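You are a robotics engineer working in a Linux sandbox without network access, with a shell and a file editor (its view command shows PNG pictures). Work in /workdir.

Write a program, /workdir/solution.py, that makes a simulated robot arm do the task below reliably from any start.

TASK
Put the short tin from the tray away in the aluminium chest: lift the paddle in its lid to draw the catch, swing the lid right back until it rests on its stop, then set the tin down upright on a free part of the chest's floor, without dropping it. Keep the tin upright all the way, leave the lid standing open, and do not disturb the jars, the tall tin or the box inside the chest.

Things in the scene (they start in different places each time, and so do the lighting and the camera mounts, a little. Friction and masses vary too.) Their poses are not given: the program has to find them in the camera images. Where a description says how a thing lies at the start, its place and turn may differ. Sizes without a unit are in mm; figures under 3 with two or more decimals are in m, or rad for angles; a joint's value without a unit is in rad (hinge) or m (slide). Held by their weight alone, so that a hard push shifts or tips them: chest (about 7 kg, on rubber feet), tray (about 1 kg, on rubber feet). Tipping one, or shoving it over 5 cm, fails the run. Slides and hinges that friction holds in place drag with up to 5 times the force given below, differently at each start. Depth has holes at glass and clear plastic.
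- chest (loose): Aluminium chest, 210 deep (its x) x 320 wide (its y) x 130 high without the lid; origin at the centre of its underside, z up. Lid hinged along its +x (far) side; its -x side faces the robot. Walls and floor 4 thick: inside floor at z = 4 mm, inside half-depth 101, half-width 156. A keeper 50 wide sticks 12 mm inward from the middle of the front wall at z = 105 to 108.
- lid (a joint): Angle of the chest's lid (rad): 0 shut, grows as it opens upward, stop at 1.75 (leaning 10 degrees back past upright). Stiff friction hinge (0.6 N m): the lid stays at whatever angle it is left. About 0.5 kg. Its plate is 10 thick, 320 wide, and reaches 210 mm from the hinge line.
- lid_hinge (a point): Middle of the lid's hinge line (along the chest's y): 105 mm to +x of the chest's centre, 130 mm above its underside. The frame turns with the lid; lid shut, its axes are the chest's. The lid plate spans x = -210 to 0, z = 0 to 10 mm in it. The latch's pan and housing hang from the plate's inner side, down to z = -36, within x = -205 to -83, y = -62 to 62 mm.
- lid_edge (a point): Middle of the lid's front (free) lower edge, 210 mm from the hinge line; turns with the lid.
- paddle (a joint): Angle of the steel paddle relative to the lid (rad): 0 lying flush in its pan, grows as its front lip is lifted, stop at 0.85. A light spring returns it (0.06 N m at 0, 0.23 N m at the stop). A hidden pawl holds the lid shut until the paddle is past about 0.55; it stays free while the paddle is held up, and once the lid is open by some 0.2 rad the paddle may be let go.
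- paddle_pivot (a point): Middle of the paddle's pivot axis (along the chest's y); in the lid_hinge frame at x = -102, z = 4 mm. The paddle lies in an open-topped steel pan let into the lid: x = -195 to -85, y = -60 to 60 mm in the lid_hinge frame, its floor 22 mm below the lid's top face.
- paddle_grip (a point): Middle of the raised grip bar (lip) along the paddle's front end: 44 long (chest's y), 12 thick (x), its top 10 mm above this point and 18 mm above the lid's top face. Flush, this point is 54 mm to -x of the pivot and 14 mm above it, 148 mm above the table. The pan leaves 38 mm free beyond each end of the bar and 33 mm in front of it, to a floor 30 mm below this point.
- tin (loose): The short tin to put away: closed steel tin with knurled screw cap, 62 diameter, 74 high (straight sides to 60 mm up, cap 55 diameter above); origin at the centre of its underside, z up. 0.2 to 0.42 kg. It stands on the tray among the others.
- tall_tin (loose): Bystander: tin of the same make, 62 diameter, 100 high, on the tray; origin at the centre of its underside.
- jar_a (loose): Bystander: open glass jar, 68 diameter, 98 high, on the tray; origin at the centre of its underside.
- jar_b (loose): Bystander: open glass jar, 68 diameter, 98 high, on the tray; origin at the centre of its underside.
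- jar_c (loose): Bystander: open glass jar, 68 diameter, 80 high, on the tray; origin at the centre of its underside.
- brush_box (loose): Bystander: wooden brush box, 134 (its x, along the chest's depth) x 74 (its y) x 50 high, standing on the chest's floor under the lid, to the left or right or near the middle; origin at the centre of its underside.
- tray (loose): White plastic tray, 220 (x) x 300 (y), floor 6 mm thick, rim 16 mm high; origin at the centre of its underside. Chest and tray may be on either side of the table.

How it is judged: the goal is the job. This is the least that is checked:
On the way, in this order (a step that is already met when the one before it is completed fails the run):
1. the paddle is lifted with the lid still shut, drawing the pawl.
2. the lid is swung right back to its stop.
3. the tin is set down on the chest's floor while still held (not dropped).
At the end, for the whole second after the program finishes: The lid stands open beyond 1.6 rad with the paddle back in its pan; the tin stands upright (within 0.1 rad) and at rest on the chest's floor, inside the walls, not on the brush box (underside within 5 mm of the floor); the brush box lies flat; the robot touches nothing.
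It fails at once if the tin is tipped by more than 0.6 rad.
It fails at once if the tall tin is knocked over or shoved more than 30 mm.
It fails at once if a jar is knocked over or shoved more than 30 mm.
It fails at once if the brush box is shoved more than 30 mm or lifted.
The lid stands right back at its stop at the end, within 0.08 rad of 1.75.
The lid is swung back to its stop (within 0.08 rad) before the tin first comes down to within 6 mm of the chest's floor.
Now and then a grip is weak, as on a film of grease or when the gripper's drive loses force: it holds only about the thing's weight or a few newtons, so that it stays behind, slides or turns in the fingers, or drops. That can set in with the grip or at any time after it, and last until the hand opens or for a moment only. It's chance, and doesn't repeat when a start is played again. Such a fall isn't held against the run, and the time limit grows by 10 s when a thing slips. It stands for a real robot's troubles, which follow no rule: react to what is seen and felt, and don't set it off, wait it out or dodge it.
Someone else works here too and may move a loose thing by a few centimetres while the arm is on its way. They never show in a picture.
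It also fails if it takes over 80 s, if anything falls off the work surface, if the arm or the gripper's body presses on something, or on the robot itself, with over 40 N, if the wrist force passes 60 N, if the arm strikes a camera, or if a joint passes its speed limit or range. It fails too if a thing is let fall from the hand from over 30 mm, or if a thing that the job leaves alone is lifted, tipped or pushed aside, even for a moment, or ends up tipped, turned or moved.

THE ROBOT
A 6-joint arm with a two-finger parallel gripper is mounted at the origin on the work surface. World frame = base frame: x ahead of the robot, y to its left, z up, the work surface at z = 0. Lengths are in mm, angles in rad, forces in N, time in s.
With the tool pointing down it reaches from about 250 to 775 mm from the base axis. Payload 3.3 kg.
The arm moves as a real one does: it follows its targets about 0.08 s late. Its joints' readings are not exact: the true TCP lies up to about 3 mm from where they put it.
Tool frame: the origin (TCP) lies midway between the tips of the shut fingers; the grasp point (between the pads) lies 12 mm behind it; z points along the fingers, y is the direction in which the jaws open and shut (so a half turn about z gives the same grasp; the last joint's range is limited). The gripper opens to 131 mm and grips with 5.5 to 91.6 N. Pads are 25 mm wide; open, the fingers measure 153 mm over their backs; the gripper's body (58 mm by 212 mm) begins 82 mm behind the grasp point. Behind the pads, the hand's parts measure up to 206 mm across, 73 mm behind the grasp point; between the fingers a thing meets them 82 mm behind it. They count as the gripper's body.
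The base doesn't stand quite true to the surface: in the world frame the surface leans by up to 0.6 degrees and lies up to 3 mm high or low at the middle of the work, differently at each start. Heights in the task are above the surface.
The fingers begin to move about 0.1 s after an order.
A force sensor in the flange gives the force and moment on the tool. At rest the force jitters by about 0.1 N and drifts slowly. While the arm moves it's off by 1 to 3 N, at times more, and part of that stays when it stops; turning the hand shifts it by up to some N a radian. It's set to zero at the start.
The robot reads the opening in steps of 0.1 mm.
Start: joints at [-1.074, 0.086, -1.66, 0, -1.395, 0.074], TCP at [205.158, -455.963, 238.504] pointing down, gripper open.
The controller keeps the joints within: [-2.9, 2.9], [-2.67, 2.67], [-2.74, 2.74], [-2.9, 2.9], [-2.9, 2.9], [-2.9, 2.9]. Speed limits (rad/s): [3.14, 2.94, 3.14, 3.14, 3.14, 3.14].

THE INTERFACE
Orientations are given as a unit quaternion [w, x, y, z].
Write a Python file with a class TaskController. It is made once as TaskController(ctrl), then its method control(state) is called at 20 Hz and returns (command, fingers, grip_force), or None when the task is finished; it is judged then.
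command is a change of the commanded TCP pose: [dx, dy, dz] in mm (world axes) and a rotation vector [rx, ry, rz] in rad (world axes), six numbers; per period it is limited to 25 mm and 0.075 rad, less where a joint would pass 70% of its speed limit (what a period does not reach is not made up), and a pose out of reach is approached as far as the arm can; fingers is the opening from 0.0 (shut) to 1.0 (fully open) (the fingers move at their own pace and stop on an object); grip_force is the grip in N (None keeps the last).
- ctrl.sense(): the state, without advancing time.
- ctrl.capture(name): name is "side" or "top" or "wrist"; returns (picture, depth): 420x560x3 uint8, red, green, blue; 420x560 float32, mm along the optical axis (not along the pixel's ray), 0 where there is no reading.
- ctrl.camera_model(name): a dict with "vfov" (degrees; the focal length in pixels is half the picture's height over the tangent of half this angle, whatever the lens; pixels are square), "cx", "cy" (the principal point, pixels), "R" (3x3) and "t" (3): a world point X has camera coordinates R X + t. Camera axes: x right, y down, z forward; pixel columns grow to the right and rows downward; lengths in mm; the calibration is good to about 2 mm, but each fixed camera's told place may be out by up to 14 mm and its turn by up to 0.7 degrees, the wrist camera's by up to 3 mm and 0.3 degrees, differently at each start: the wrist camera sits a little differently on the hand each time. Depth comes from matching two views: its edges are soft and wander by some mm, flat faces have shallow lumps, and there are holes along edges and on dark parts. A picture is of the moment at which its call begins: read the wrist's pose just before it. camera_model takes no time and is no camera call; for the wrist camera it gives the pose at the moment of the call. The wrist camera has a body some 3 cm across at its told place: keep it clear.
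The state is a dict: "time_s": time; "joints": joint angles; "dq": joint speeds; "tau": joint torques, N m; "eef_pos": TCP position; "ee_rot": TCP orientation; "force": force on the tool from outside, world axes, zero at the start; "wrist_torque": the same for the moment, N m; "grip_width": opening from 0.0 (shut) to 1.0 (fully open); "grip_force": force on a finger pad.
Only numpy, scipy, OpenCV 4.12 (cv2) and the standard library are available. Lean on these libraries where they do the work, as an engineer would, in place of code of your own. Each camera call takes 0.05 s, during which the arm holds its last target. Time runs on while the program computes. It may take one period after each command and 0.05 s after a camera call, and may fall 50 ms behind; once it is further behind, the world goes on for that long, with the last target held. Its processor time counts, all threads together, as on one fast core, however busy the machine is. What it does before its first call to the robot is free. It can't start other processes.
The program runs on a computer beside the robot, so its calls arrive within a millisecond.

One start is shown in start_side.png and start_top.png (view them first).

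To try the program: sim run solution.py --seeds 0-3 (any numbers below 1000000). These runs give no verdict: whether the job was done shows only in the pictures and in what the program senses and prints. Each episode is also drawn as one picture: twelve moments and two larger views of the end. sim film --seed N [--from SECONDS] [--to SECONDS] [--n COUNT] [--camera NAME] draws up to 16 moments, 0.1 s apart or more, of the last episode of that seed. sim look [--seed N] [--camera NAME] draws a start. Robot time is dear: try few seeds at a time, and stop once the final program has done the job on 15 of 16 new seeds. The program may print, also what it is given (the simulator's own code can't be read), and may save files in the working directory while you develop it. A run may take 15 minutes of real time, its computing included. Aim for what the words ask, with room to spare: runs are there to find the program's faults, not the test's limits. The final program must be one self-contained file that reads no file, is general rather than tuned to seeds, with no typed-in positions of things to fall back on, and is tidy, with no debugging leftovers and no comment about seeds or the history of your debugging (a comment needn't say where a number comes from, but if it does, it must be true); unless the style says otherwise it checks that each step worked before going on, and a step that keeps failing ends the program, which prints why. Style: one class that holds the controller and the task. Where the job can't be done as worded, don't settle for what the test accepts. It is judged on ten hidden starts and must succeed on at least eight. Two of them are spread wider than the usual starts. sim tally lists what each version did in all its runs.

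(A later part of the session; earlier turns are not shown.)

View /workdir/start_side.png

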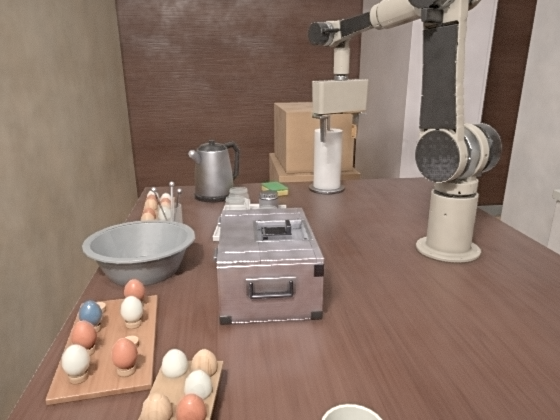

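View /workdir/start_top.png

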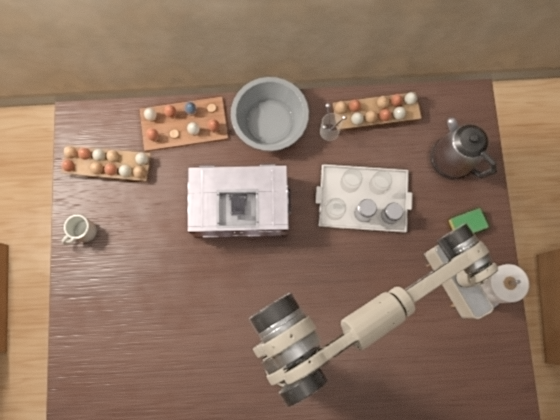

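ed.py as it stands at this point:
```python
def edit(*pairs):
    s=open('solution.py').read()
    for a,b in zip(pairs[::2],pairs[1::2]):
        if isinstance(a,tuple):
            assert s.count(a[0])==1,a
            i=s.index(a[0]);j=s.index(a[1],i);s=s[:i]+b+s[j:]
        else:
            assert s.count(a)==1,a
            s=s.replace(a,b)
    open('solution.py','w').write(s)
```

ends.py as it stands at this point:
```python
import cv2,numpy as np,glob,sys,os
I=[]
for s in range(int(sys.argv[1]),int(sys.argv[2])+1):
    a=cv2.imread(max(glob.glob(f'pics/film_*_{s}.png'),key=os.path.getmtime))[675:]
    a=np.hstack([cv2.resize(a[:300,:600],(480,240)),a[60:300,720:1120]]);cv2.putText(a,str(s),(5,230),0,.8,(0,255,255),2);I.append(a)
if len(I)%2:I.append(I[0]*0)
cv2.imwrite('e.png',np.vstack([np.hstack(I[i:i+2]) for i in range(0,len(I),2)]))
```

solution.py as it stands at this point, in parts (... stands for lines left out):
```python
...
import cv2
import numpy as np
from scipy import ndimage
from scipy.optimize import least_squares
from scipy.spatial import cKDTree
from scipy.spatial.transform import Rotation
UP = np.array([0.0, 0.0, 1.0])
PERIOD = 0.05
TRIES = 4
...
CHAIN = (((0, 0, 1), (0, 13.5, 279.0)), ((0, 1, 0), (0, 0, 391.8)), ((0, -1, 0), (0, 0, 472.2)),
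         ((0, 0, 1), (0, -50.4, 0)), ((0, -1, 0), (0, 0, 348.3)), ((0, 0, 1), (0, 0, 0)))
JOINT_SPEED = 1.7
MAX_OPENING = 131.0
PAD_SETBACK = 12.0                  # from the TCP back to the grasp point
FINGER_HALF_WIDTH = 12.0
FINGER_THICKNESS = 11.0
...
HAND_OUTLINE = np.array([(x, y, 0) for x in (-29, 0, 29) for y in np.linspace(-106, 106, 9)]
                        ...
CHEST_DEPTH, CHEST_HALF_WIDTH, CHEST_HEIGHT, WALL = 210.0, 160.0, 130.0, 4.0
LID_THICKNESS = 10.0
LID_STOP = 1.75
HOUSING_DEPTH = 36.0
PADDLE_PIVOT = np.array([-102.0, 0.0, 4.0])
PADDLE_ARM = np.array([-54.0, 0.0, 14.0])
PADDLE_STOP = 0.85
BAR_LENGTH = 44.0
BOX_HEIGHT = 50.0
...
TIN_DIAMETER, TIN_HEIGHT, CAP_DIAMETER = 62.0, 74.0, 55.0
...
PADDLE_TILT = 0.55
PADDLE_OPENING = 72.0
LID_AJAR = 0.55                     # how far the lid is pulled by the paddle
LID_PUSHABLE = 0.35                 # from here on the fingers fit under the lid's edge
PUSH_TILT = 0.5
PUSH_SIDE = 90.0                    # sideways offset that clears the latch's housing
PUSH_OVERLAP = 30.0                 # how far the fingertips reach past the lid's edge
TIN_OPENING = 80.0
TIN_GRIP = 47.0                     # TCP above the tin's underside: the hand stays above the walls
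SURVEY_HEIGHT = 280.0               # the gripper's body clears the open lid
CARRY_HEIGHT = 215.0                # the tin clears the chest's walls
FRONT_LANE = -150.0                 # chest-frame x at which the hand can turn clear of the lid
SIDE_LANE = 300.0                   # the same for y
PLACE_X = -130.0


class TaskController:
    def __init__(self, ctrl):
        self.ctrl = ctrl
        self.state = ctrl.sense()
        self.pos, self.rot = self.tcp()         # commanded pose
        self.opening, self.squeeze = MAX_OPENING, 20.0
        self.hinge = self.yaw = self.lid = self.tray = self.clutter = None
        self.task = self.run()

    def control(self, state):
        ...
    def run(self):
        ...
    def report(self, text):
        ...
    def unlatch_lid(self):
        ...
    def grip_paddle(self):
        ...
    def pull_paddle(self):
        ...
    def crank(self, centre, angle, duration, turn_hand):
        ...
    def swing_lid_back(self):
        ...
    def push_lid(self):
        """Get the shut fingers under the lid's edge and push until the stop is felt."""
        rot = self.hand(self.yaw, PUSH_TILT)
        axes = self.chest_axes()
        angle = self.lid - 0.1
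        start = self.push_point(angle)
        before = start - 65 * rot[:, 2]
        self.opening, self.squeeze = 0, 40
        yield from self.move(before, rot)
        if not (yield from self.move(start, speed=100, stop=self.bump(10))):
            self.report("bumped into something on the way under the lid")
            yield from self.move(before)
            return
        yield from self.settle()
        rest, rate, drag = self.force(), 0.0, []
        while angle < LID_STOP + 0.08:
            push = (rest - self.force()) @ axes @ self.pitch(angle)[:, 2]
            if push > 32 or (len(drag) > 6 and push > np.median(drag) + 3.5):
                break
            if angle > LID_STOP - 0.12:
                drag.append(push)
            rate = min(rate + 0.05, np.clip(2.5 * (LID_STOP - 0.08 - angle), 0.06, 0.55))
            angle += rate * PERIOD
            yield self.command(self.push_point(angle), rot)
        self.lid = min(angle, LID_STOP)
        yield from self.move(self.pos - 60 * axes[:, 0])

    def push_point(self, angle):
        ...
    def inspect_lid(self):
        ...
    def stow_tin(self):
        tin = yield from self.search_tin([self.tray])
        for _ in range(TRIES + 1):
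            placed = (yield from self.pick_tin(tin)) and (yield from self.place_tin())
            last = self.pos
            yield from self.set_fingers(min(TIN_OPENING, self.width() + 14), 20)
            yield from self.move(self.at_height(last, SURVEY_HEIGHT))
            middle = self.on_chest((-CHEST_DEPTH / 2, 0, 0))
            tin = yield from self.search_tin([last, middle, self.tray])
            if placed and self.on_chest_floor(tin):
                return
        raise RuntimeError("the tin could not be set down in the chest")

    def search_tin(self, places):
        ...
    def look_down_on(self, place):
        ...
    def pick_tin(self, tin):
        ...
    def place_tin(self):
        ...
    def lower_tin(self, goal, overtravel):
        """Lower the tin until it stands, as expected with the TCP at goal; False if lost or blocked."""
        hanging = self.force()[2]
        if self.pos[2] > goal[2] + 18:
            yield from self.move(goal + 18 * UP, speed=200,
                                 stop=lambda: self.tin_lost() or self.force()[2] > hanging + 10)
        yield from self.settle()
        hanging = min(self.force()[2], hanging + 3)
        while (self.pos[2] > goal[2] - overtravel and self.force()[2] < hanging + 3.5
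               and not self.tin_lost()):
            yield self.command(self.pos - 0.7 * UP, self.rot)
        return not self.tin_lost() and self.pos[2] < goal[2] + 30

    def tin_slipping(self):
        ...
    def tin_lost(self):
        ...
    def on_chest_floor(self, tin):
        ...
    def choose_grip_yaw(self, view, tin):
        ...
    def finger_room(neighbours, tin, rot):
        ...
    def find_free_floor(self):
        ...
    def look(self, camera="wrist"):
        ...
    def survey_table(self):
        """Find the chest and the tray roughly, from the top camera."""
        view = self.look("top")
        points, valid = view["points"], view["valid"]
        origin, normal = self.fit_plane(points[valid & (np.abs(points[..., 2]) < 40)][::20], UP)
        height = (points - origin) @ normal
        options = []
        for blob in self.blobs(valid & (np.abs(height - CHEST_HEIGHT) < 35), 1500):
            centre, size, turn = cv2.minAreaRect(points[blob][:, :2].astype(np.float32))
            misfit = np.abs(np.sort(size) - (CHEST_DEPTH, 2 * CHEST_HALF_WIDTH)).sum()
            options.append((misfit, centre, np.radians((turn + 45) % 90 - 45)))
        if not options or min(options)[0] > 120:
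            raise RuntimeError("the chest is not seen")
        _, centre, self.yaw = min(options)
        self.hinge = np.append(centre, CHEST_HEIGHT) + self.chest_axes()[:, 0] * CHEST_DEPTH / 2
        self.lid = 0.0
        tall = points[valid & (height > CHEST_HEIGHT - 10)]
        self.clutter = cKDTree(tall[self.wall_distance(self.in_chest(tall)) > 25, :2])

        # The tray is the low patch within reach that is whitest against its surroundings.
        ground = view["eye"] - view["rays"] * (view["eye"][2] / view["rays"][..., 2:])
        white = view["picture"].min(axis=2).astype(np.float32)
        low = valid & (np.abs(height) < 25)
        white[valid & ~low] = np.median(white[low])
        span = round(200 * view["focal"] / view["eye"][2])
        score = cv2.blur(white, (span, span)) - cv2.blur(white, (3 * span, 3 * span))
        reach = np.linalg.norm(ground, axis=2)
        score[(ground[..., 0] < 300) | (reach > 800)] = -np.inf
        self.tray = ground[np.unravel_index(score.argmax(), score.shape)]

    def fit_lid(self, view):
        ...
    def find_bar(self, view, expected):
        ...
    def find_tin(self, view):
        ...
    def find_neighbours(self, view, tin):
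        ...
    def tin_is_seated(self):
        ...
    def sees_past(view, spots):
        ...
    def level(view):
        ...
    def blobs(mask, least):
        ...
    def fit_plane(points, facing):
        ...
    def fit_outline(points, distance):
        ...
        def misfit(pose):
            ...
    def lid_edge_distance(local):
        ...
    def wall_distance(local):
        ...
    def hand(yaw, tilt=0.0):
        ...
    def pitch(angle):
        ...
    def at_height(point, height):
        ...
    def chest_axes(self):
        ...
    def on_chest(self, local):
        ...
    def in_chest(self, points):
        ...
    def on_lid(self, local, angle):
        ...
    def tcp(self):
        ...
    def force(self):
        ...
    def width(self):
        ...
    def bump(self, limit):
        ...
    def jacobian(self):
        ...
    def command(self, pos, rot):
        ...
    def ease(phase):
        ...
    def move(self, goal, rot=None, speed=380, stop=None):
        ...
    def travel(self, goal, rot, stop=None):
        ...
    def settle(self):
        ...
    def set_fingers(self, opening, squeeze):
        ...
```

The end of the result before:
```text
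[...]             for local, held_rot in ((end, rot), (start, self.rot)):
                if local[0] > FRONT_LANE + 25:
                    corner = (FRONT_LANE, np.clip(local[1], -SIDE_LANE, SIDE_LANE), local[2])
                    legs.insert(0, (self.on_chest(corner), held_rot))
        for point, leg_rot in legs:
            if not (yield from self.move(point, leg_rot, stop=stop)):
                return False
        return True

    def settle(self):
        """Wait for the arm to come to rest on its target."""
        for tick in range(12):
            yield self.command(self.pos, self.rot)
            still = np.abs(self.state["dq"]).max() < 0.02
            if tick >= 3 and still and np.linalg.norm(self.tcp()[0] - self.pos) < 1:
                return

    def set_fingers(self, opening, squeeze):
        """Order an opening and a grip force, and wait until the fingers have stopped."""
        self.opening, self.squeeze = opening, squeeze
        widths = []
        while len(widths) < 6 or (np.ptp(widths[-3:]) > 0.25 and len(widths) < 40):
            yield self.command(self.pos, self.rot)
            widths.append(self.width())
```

```bash
cd /workdir; python3 - <<'E'
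from ed import edit
edit('        self.hinge = self.yaw = self.lid = self.tray = self.clutter = None\n',
'''        self.rest_force = self.force()          # the sensor's reading with nothing touched
        self.hinge = self.yaw = self.lid = None  # the chest's frame and the lid's angle
        self.tray = None                        # rough middle of the tray
        self.clutter = None                     # search tree of tall things around the chest
''',
'np.median(drag) + 3.5','np.median(drag[-30:]) + 3.5',
'if angle > LID_STOP - 0.12:','if angle > max(LID_STOP - 0.35, self.lid + 0.04):',
'        tin = yield from self.search_tin([self.tray])\n','''        tray = [self.tray + (0, side, 0) for side in (0, 120, -120)]
        tin = yield from self.search_tin(tray)
''','[last, middle, self.tray]','[last, middle, *tray]',
('        while (self.pos[2] > goal[2] - overtravel','        return not self.tin_lost()'),
'''        pressed = 0
        while self.pos[2] > goal[2] - overtravel and pressed < 3 and not self.tin_lost():
            pressed = pressed + 1 if self.force()[2] > hanging + 3.5 else 0
            yield self.command(self.pos - (0 if pressed else 0.7) * UP, self.rot)
''',
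'''"""Lower the tin until it stands, as expected with the TCP at goal; False if lost or blocked."""''',
'''"""Lower the tin until it stands, with the TCP near goal; False if lost or blocked."""''',
'''        for blob in self.blobs(valid & (np.abs(height - CHEST_HEIGHT) < 35), 1500):''',
'''        lid_high = valid & (np.abs(height - CHEST_HEIGHT - LID_THICKNESS) < 28)
        lid_high = ndimage.binary_opening(ndimage.binary_fill_holes(lid_high), np.ones((5, 5)))
        for blob in self.blobs(lid_high & valid, 1500):''',
'PLACE_X = -130.0','PLACE_X = -130.0                    # chest-frame x of the stowed tin: the camera clears the lid')
E
cat > chk.py <<'E'
exec(open('replay.py').read().split('for f in')[0])
import itertools
for f in sorted(glob.glob('d/r_*')):
    L,V=pickle.load(open(f,'rb'));c=C();c.v=V[0];T=S.TaskController(c);T.survey_table()
    print(f[4:-3],(T.hinge-V[2][5][0]).round(),round(T.yaw-V[2][5][1],3),end=' ')
    G=[(k,list(g)) for k,g in itertools.groupby(L,key=lambda l:l[3])]
    for i,(k,g) in enumerate(G):
        F=np.array([l[0]['force'] for l in g])
        if k=='pick_tin/move' and g[-1][1][2]<70 and g[0][1][2]>100: print('descent noise %.1f'%np.linalg.norm(F-F[0],axis=1).max(),end=' ')
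        if k=='place_tin/lower_tin': z=G[i+1][1][0][0]['eef_pos'][2];print('creep %.1f'%(F[:-2,2]-F[0,2]).max(),end=' ')
    c.v=V[-1];T.hinge,T.yaw,T.lid=V[-1][5];t=T.find_tin(T.look());print('touch %.1f'%(z-t[2]),'y %.0f'%T.in_chest(t)[1])
E
python3 chk.py
```

```text
13875 [  6. -12.  -0.] 0.045 descent noise 1.3 descent noise 1.4 creep 0.2 touch 49.0 y 86
15001 [ 7. -8.  3.] -0.005 descent noise 1.8 descent noise 1.4 touch 47.8 y 58
17864 [ 5. -1.  0.] 0.016 descent noise 1.5 creep 0.9 touch 49.0 y 72
20592 [-3.  2.  5.] 0.025 descent noise 1.7 creep 0.5 touch 49.1 y -78
21024 [12. 11. -5.] 0.031 descent noise 1.3 creep 0.8 touch 47.9 y 14
27071 [ -4. -13.  -5.] 0.02 descent noise 1.6 creep 0.6 touch 47.7 y 48
27585 [-4.  8.  2.] 0.028 descent noise 1.2 creep 0.6 touch 48.8 y -28
2793 [0. 5. 3.] -0.016 descent noise 1.7 creep 0.4 touch 48.2 y -41
33235 [16.  2. -1.] -0.015 descent noise 2.0 descent noise 1.2 touch 47.3 y 95
34035 [-10.   8.   6.] 0.004 descent noise 1.3 creep 0.7 touch 47.8 y 81
34114 [ 5. 12.  4.] 0.009 descent noise 1.5 creep 0.8 touch 48.8 y -48
36437 [25. 13.  0.] 0.014 descent noise 1.4 creep 0.5 touch 47.7 y 66
40740 [-12.  18.  -5.] 0.009 descent noise 1.7 creep 0.5 touch 47.9 y 61
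50470 [-6. 21.  4.] -0.017 descent noise 1.3 creep 0.9 touch 49.1 y -68
6008 [13.  8.  4.] 0.005 descent noise 1.3 creep 0.6 touch 49.7 y -92
7266 [ 3. -6. -1.] -0.02 descent noise 1.7 creep 0.6 touch 49.5 y 22
8048 [ 0. 15. -2.] 0.019 descent noise 1.7 descent noise 1.8 creep 0.5 touch 47.6 y -60
```

```bash
cd /workdir; sim run solution.py --seeds 100-107 | grep -v drawn; python3 ends.py 100 107
```

View /workdir/e.png

```text
seed 100: ran (42.55 s)
  peaks (forces smoothed over 0.04 s; joint_speed as a share of its limit): {'wrist_N': 15.73, 'joint_speed': 0.51}
  printed:
      3.1 s  lid at 0.009 rad, hinge at [599. 205. 126.]
     12.7 s  lid at 0.493 rad, hinge at [598. 207. 126.]
     21.8 s  lid at 1.758 rad, hinge at [599. 207. 125.]
     24.4 s  tin at [ 610. -328.    5.]
     25.8 s  gripping at yaw 0.18 with 25 mm to spare
     35.0 s  free floor at [469. 228.   3.] with 30 mm to spare
     41.2 s  tin at [469. 228.   3.]
     41.2 s  done
seed 101: ran (40.85 s)
  peaks (forces smoothed over 0.04 s; joint_speed as a share of its limit): {'wrist_N': 16.46, 'joint_speed': 0.53}
  printed:
      2.1 s  lid at -0.011 rad, hinge at [ 508. -296.  131.]
     11.9 s  lid at 0.529 rad, hinge at [ 506. -297.  131.]
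     20.4 s  lid at 1.738 rad, hinge at [ 506. -297.  130.]
     23.0 s  tin at [552. 203.   6.]
     24.2 s  gripping at yaw 0.84 with 22 mm to spare
     33.2 s  free floor at [ 379. -350.    4.] with 30 mm to spare
     39.5 s  tin at [ 380. -350.    5.]
     39.5 s  done
seed 102: ran (38.65 s)
  peaks (forces smoothed over 0.04 s; joint_speed as a share of its limit): {'wrist_N': 14.95, 'joint_speed': 0.44}
  printed:
      3.0 s  lid at 0.006 rad, hinge at [639. 167. 126.]
     12.4 s  lid at 0.523 rad, hinge at [637. 167. 126.]
     21.2 s  lid at 1.756 rad, hinge at [637. 166. 126.]
     22.9 s  tin at [ 470. -162.    2.]
     23.5 s  gripping at yaw -0.32 with 22 mm to spare
     30.9 s  free floor at [512. 215.   2.] with 30 mm to spare
     37.3 s  tin at [511. 215.   2.]
     37.3 s  done
seed 103: ran (40.3 s)
  peaks (forces smoothed over 0.04 s; joint_speed as a share of its limit): {'wrist_N': 19.83, 'joint_speed': 0.46}
  printed:
      1.9 s  lid at -0.005 rad, hinge at [ 552. -317.  127.]
     11.7 s  lid at 0.571 rad, hinge at [ 550. -317.  127.]
     20.4 s  lid at 1.745 rad, hinge at [ 550. -316.  127.]
     22.9 s  tin at [563. 227.   5.]
     23.9 s  gripping at yaw 0.19 with 25 mm to spare
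     32.5 s  free floor at [ 405. -250.    1.] with 19 mm to spare
     39.0 s  tin at [ 406. -252.    1.]
     39.0 s  done
seed 104: ran (41.8 s)
  peaks (forces smoothed over 0.04 s; joint_speed as a share of its limit): {'wrist_N': 13.98, 'joint_speed': 0.53}
  printed:
      3.4 s  lid at 0.009 rad, hinge at [610. 242. 129.]
     12.8 s  lid at 0.497 rad, hinge at [608. 242. 128.]
     21.9 s  lid at 1.760 rad, hinge at [608. 243. 127.]
     24.3 s  tin at [ 396. -219.    7.]
     25.4 s  gripping at yaw 0.48 with 25 mm to spare
     34.1 s  free floor at [487. 295.   6.] with 31 mm to spare
     40.5 s  tin at [486. 294.   6.]
     40.5 s  done
seed 105: ran (41.85 s)
  peaks (forces smoothed over 0.04 s; joint_speed as a share of its limit): {'wrist_N': 21.68, 'joint_speed': 0.41}
  printed:
      3.0 s  lid at 0.009 rad, hinge at [645. 175. 129.]
     12.7 s  lid at 0.519 rad, hinge at [643. 175. 130.]
     21.9 s  lid at 1.758 rad, hinge at [643. 174. 129.]
     24.4 s  tin at [ 540. -212.   10.]
     25.9 s  gripping at yaw -1.15 with 25 mm to spare
     34.6 s  free floor at [513.  83.   6.] with 23 mm to spare
     40.5 s  tin at [513.  82.   6.]
     40.5 s  done
seed 106: ran (39.6 s)
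  peaks (forces smoothed over 0.04 s; joint_speed as a share of its limit): {'wrist_N': 14.39, 'joint_speed': 0.41}
  printed:
      1.9 s  lid at -0.006 rad, hinge at [ 627. -215.  132.]
     11.0 s  lid at 0.540 rad, hinge at [ 625. -214.  131.]
     19.8 s  lid at 1.744 rad, hinge at [ 624. -213.  130.]
     22.4 s  tin at [466. 161.   9.]
     23.9 s  gripping at yaw 0.57 with 25 mm to spare
     31.9 s  free floor at [ 493. -293.    5.] with 31 mm to spare
     38.2 s  tin at [ 494. -293.    5.]
     38.2 s  done
seed 107: ran (41.9 s)
  peaks (forces smoothed over 0.04 s; joint_speed as a share of its limit): {'wrist_N': 16.0, 'joint_speed': 0.44}
  printed:
      2.9 s  lid at 0.006 rad, hinge at [617. 204. 128.]
     12.2 s  lid at 0.518 rad, hinge at [615. 204. 127.]
     21.4 s  lid at 1.755 rad, hinge at [614. 203. 126.]
     23.8 s  tin at [ 400. -443.    7.]
     25.3 s  gripping at yaw -0.77 with 25 mm to spare
     34.2 s  free floor at [479. 245.   3.] with 31 mm to spare
     40.5 s  tin at [479. 245.   4.]
     40.5 s  done
8 run
```

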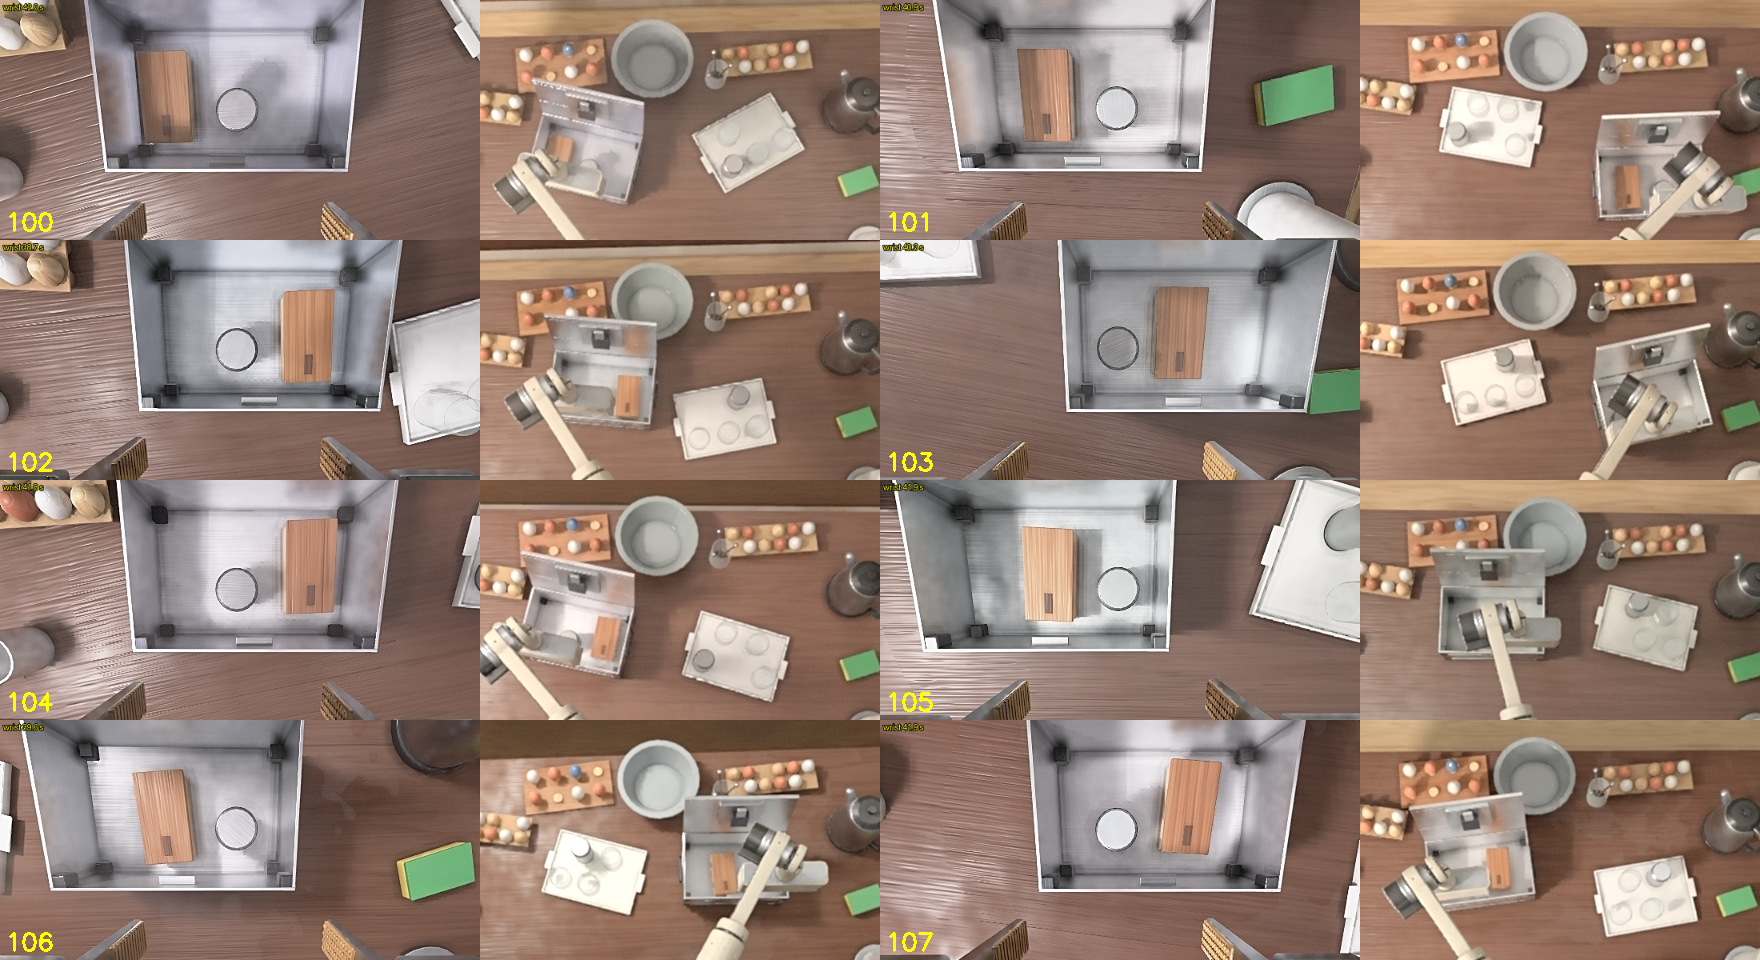

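```bash
cd /workdir; sim run solution.py --seeds 108-115 | grep -v drawn; python3 ends.py 108 115; sim tally
```

View /workdir/e.png

```text
seed 108: ran (40.2 s)
  peaks (forces smoothed over 0.04 s; joint_speed as a share of its limit): {'wrist_N': 16.66, 'joint_speed': 0.41}
  printed:
      2.8 s  lid at -0.005 rad, hinge at [670. 121. 131.]
     12.2 s  lid at 0.514 rad, hinge at [669. 121. 130.]
     21.2 s  lid at 1.747 rad, hinge at [669. 123. 130.]
     23.4 s  tin at [ 520. -286.    7.]
     24.2 s  gripping at yaw -0.10 with 25 mm to spare
     32.3 s  free floor at [530.  42.   6.] with 21 mm to spare
     38.9 s  tin at [530.  43.   6.]
     38.9 s  done
seed 109: ran (38.95 s)
  peaks (forces smoothed over 0.04 s; joint_speed as a share of its limit): {'wrist_N': 17.22, 'joint_speed': 0.45}
  printed:
      1.9 s  lid at -0.008 rad, hinge at [ 560. -332.  140.]
     11.3 s  lid at 0.550 rad, hinge at [ 558. -332.  138.]
     20.2 s  lid at 1.742 rad, hinge at [ 557. -331.  138.]
     22.4 s  tin at [501. 171.  10.]
     23.1 s  gripping at yaw -0.46 with 19 mm to spare
     31.4 s  free floor at [ 428. -333.   13.] with 31 mm to spare
     37.6 s  tin at [ 429. -336.   13.]
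     37.6 s  done
seed 110: ran (40.1 s)
  peaks (forces smoothed over 0.04 s; joint_speed as a share of its limit): {'wrist_N': 16.85, 'joint_speed': 0.42}
  printed:
      2.2 s  lid at -0.012 rad, hinge at [ 647. -132.  132.]
     11.8 s  lid at 0.523 rad, hinge at [ 646. -133.  131.]
     20.8 s  lid at 1.740 rad, hinge at [ 646. -131.  130.]
     23.2 s  tin at [480. 216.   8.]
     24.7 s  gripping at yaw -0.41 with 25 mm to spare
     32.4 s  free floor at [ 515. -226.    6.] with 19 mm to spare
     38.8 s  tin at [ 516. -226.    6.]
     38.8 s  done
seed 111: ran (40.2 s)
  peaks (forces smoothed over 0.04 s; joint_speed as a share of its limit): {'wrist_N': 15.33, 'joint_speed': 0.43}
  printed:
      2.7 s  lid at 0.003 rad, hinge at [609. 153. 129.]
     12.0 s  lid at 0.517 rad, hinge at [608. 153. 129.]
     21.1 s  lid at 1.754 rad, hinge at [608. 153. 128.]
     23.4 s  tin at [ 513. -174.   11.]
     24.9 s  gripping at yaw 0.08 with 25 mm to spare
     32.5 s  free floor at [472. 218.   5.] with 30 mm to spare
     38.9 s  tin at [473. 219.   5.]
     38.9 s  done
seed 112: ran (40.25 s)
  peaks (forces smoothed over 0.04 s; joint_speed as a share of its limit): {'wrist_N': 14.66, 'joint_speed': 0.43}
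  printed:
      3.2 s  lid at -0.003 rad, hinge at [661. 161. 127.]
     12.9 s  lid at 0.503 rad, hinge at [660. 161. 127.]
     21.6 s  lid at 1.746 rad, hinge at [659. 161. 126.]
     23.2 s  tin at [ 444. -194.    4.]
     24.3 s  gripping at yaw -0.88 with 23 mm to spare
     32.5 s  free floor at [541. 217.   2.] with 31 mm to spare
     38.9 s  tin at [540. 216.   2.]
     38.9 s  done
seed 113: ran (41.1 s)
  peaks (forces smoothed over 0.04 s; joint_speed as a share of its limit): {'wrist_N': 16.97, 'joint_speed': 0.46}
  printed:
      3.1 s  lid at 0.007 rad, hinge at [609. 231. 130.]
     12.7 s  lid at 0.527 rad, hinge at [608. 231. 130.]
     21.6 s  lid at 1.756 rad, hinge at [609. 231. 130.]
     23.9 s  tin at [ 486. -371.    5.]
     25.2 s  gripping at yaw 0.05 with 25 mm to spare
     33.5 s  free floor at [473. 319.   4.] with 19 mm to spare
     39.8 s  tin at [474. 318.   5.]
     39.8 s  done
seed 114: ran (40.8 s)
  peaks (forces smoothed over 0.04 s; joint_speed as a share of its limit): {'wrist_N': 13.89, 'joint_speed': 0.43}
  printed:
      1.9 s  lid at -0.007 rad, hinge at [ 662. -233.  131.]
     11.8 s  lid at 0.520 rad, hinge at [ 661. -232.  130.]
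     20.8 s  lid at 1.742 rad, hinge at [ 661. -232.  129.]
     23.0 s  tin at [378. 292.   2.]
     23.9 s  gripping at yaw 1.46 with 20 mm to spare
     33.1 s  free floor at [ 526. -206.    4.] with 31 mm to spare
     39.5 s  tin at [ 526. -205.    4.]
     39.5 s  done
seed 115: ran (39.7 s)
  peaks (forces smoothed over 0.04 s; joint_speed as a share of its limit): {'wrist_N': 17.1, 'joint_speed': 0.43}
  printed:
      2.0 s  lid at -0.002 rad, hinge at [ 653. -194.  127.]
     11.8 s  lid at 0.549 rad, hinge at [ 651. -194.  127.]
     20.6 s  lid at 1.750 rad, hinge at [ 651. -193.  127.]
     22.3 s  tin at [523. 268.   2.]
     23.4 s  gripping at yaw 0.17 with 25 mm to spare
     32.0 s  free floor at [ 515. -179.    1.] with 30 mm to spare
     38.4 s  tin at [ 516. -178.    1.]
     38.4 s  done
8 run
version 1, probe.py: 3 runs, on seeds 1-3; peak wrist force 0 N, highest fall 0 mm, largest shift of a thing to be left alone 0 mm
version 2, probe.py: 2 runs, on seeds 1-2; peak wrist force 5 N, highest fall 0 mm, largest shift of a thing to be left alone 0 mm
version 3, dev.py: 1 runs, on seeds 1; peak wrist force 14 N, highest fall 0 mm, largest shift of a thing to be left alone 0 mm
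version 4, dev.py: 6 runs, on seeds 2-7; peak wrist force 20 N, highest fall 0 mm, largest shift of a thing to be left alone 0 mm
version 5, dev.py: 10 runs, on seeds 8-17; peak wrist force 24 N, highest fall 0 mm, largest shift of a thing to be left alone 0 mm
version 6, dev.py: 2 runs, on seeds 8-9; peak wrist force 15 N, highest fall 14 mm, largest shift of a thing to be left alone 0 mm
version 7, solution.py as it stands: 16 runs, on seeds 100-115; peak wrist force 22 N, highest fall 0 mm, largest shift of a thing to be left alone 1 mm
```

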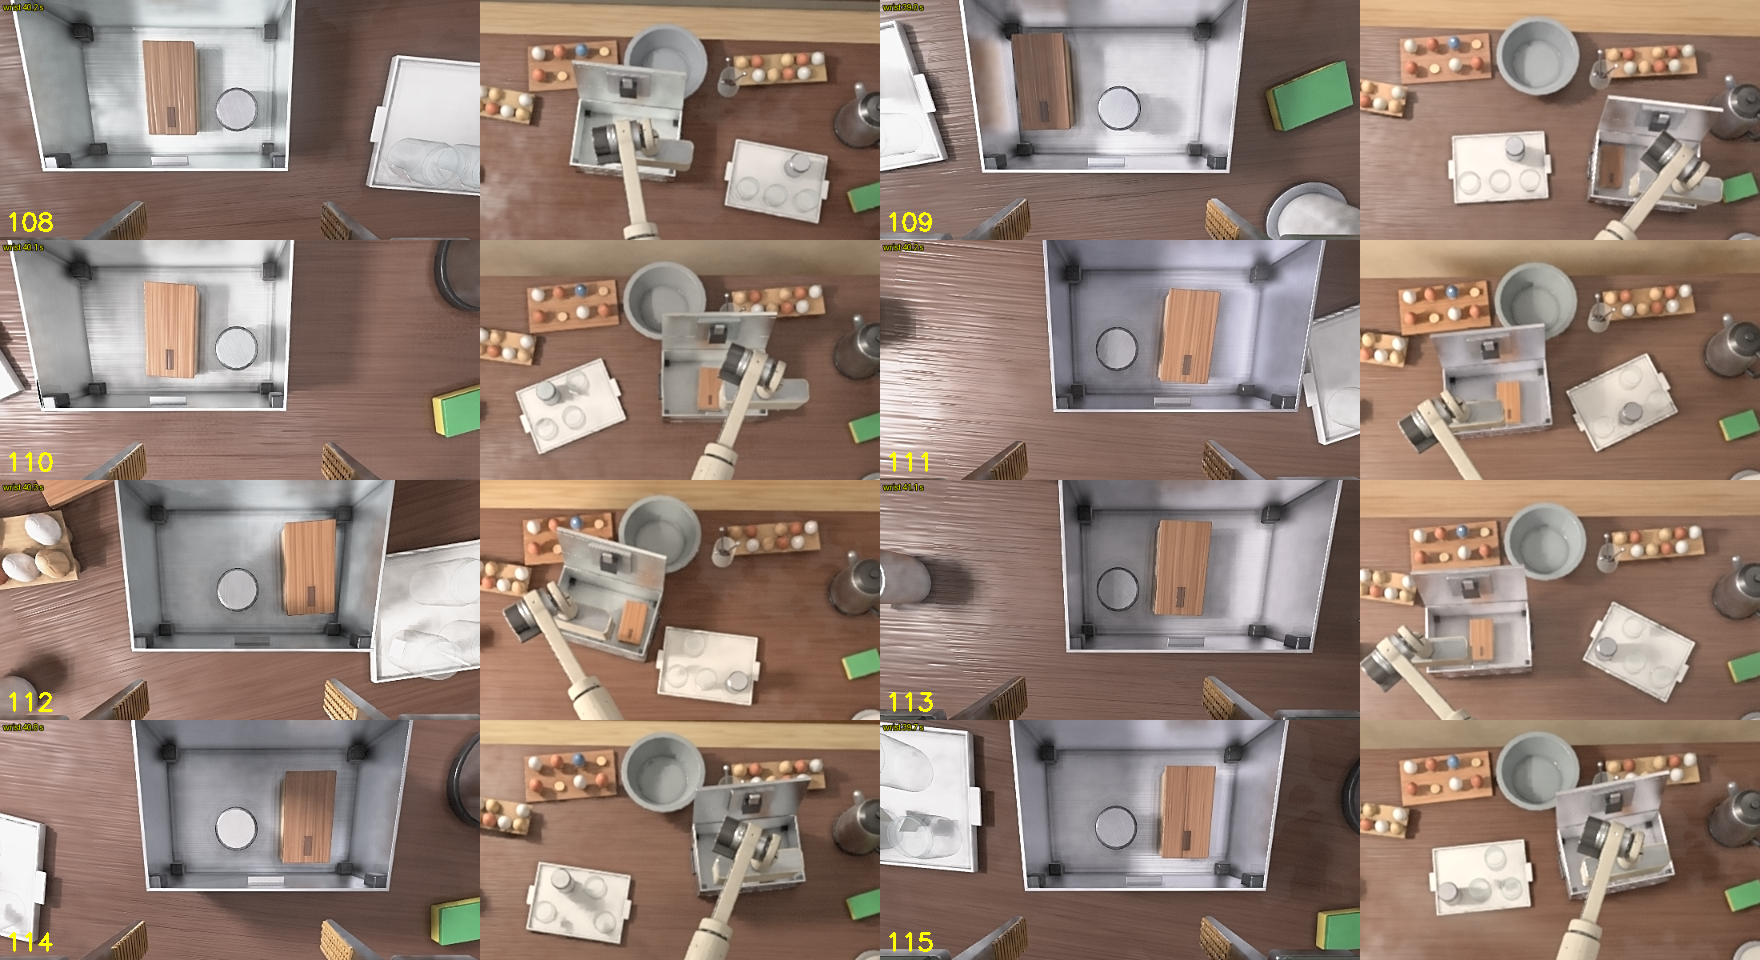

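```bash
cd /workdir; p=$(sim film --seed 105 --from 18.8 --to 20.6 --n 12 --camera side | grep -o '/workdir/.*png'); cp $p e.png; grep -niE 'seed|debug|pickle|open\(' solution.py; wc -l solution.py; sim tally | tail -1
```

View /workdir/e.png

```text
696 solution.py
version 7, solution.py as it stands: 16 runs, on seeds 100-115; peak wrist force 22 N, highest fall 0 mm, largest shift of a thing to be left alone 1 mm
```

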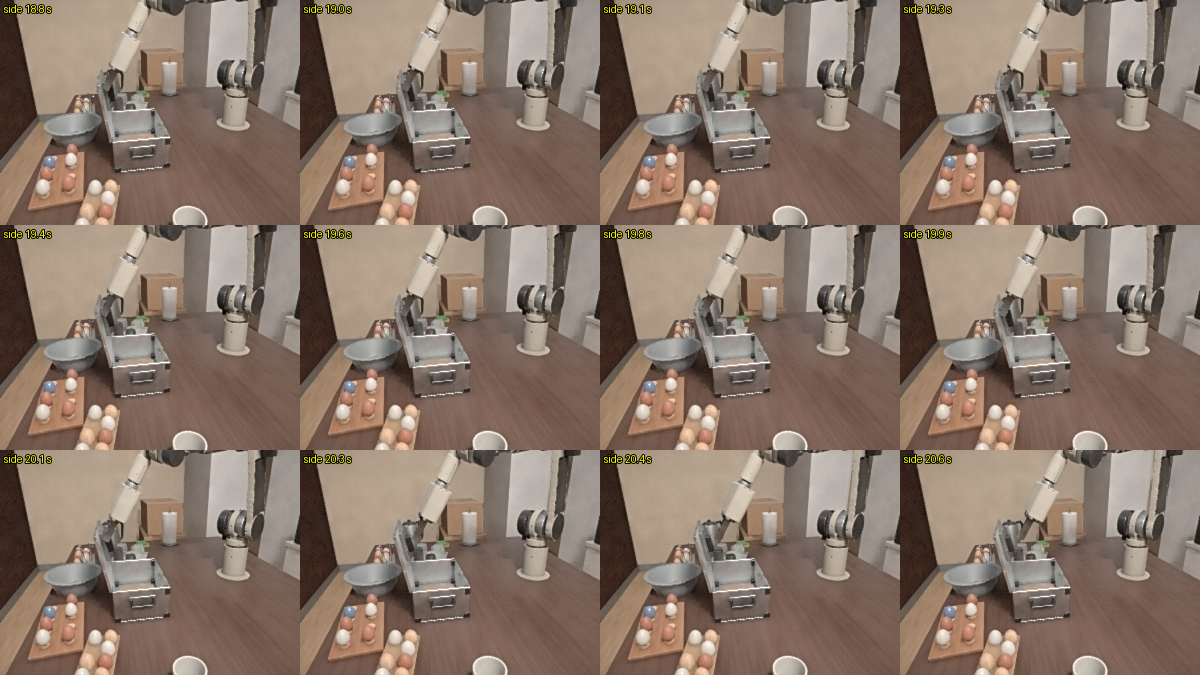

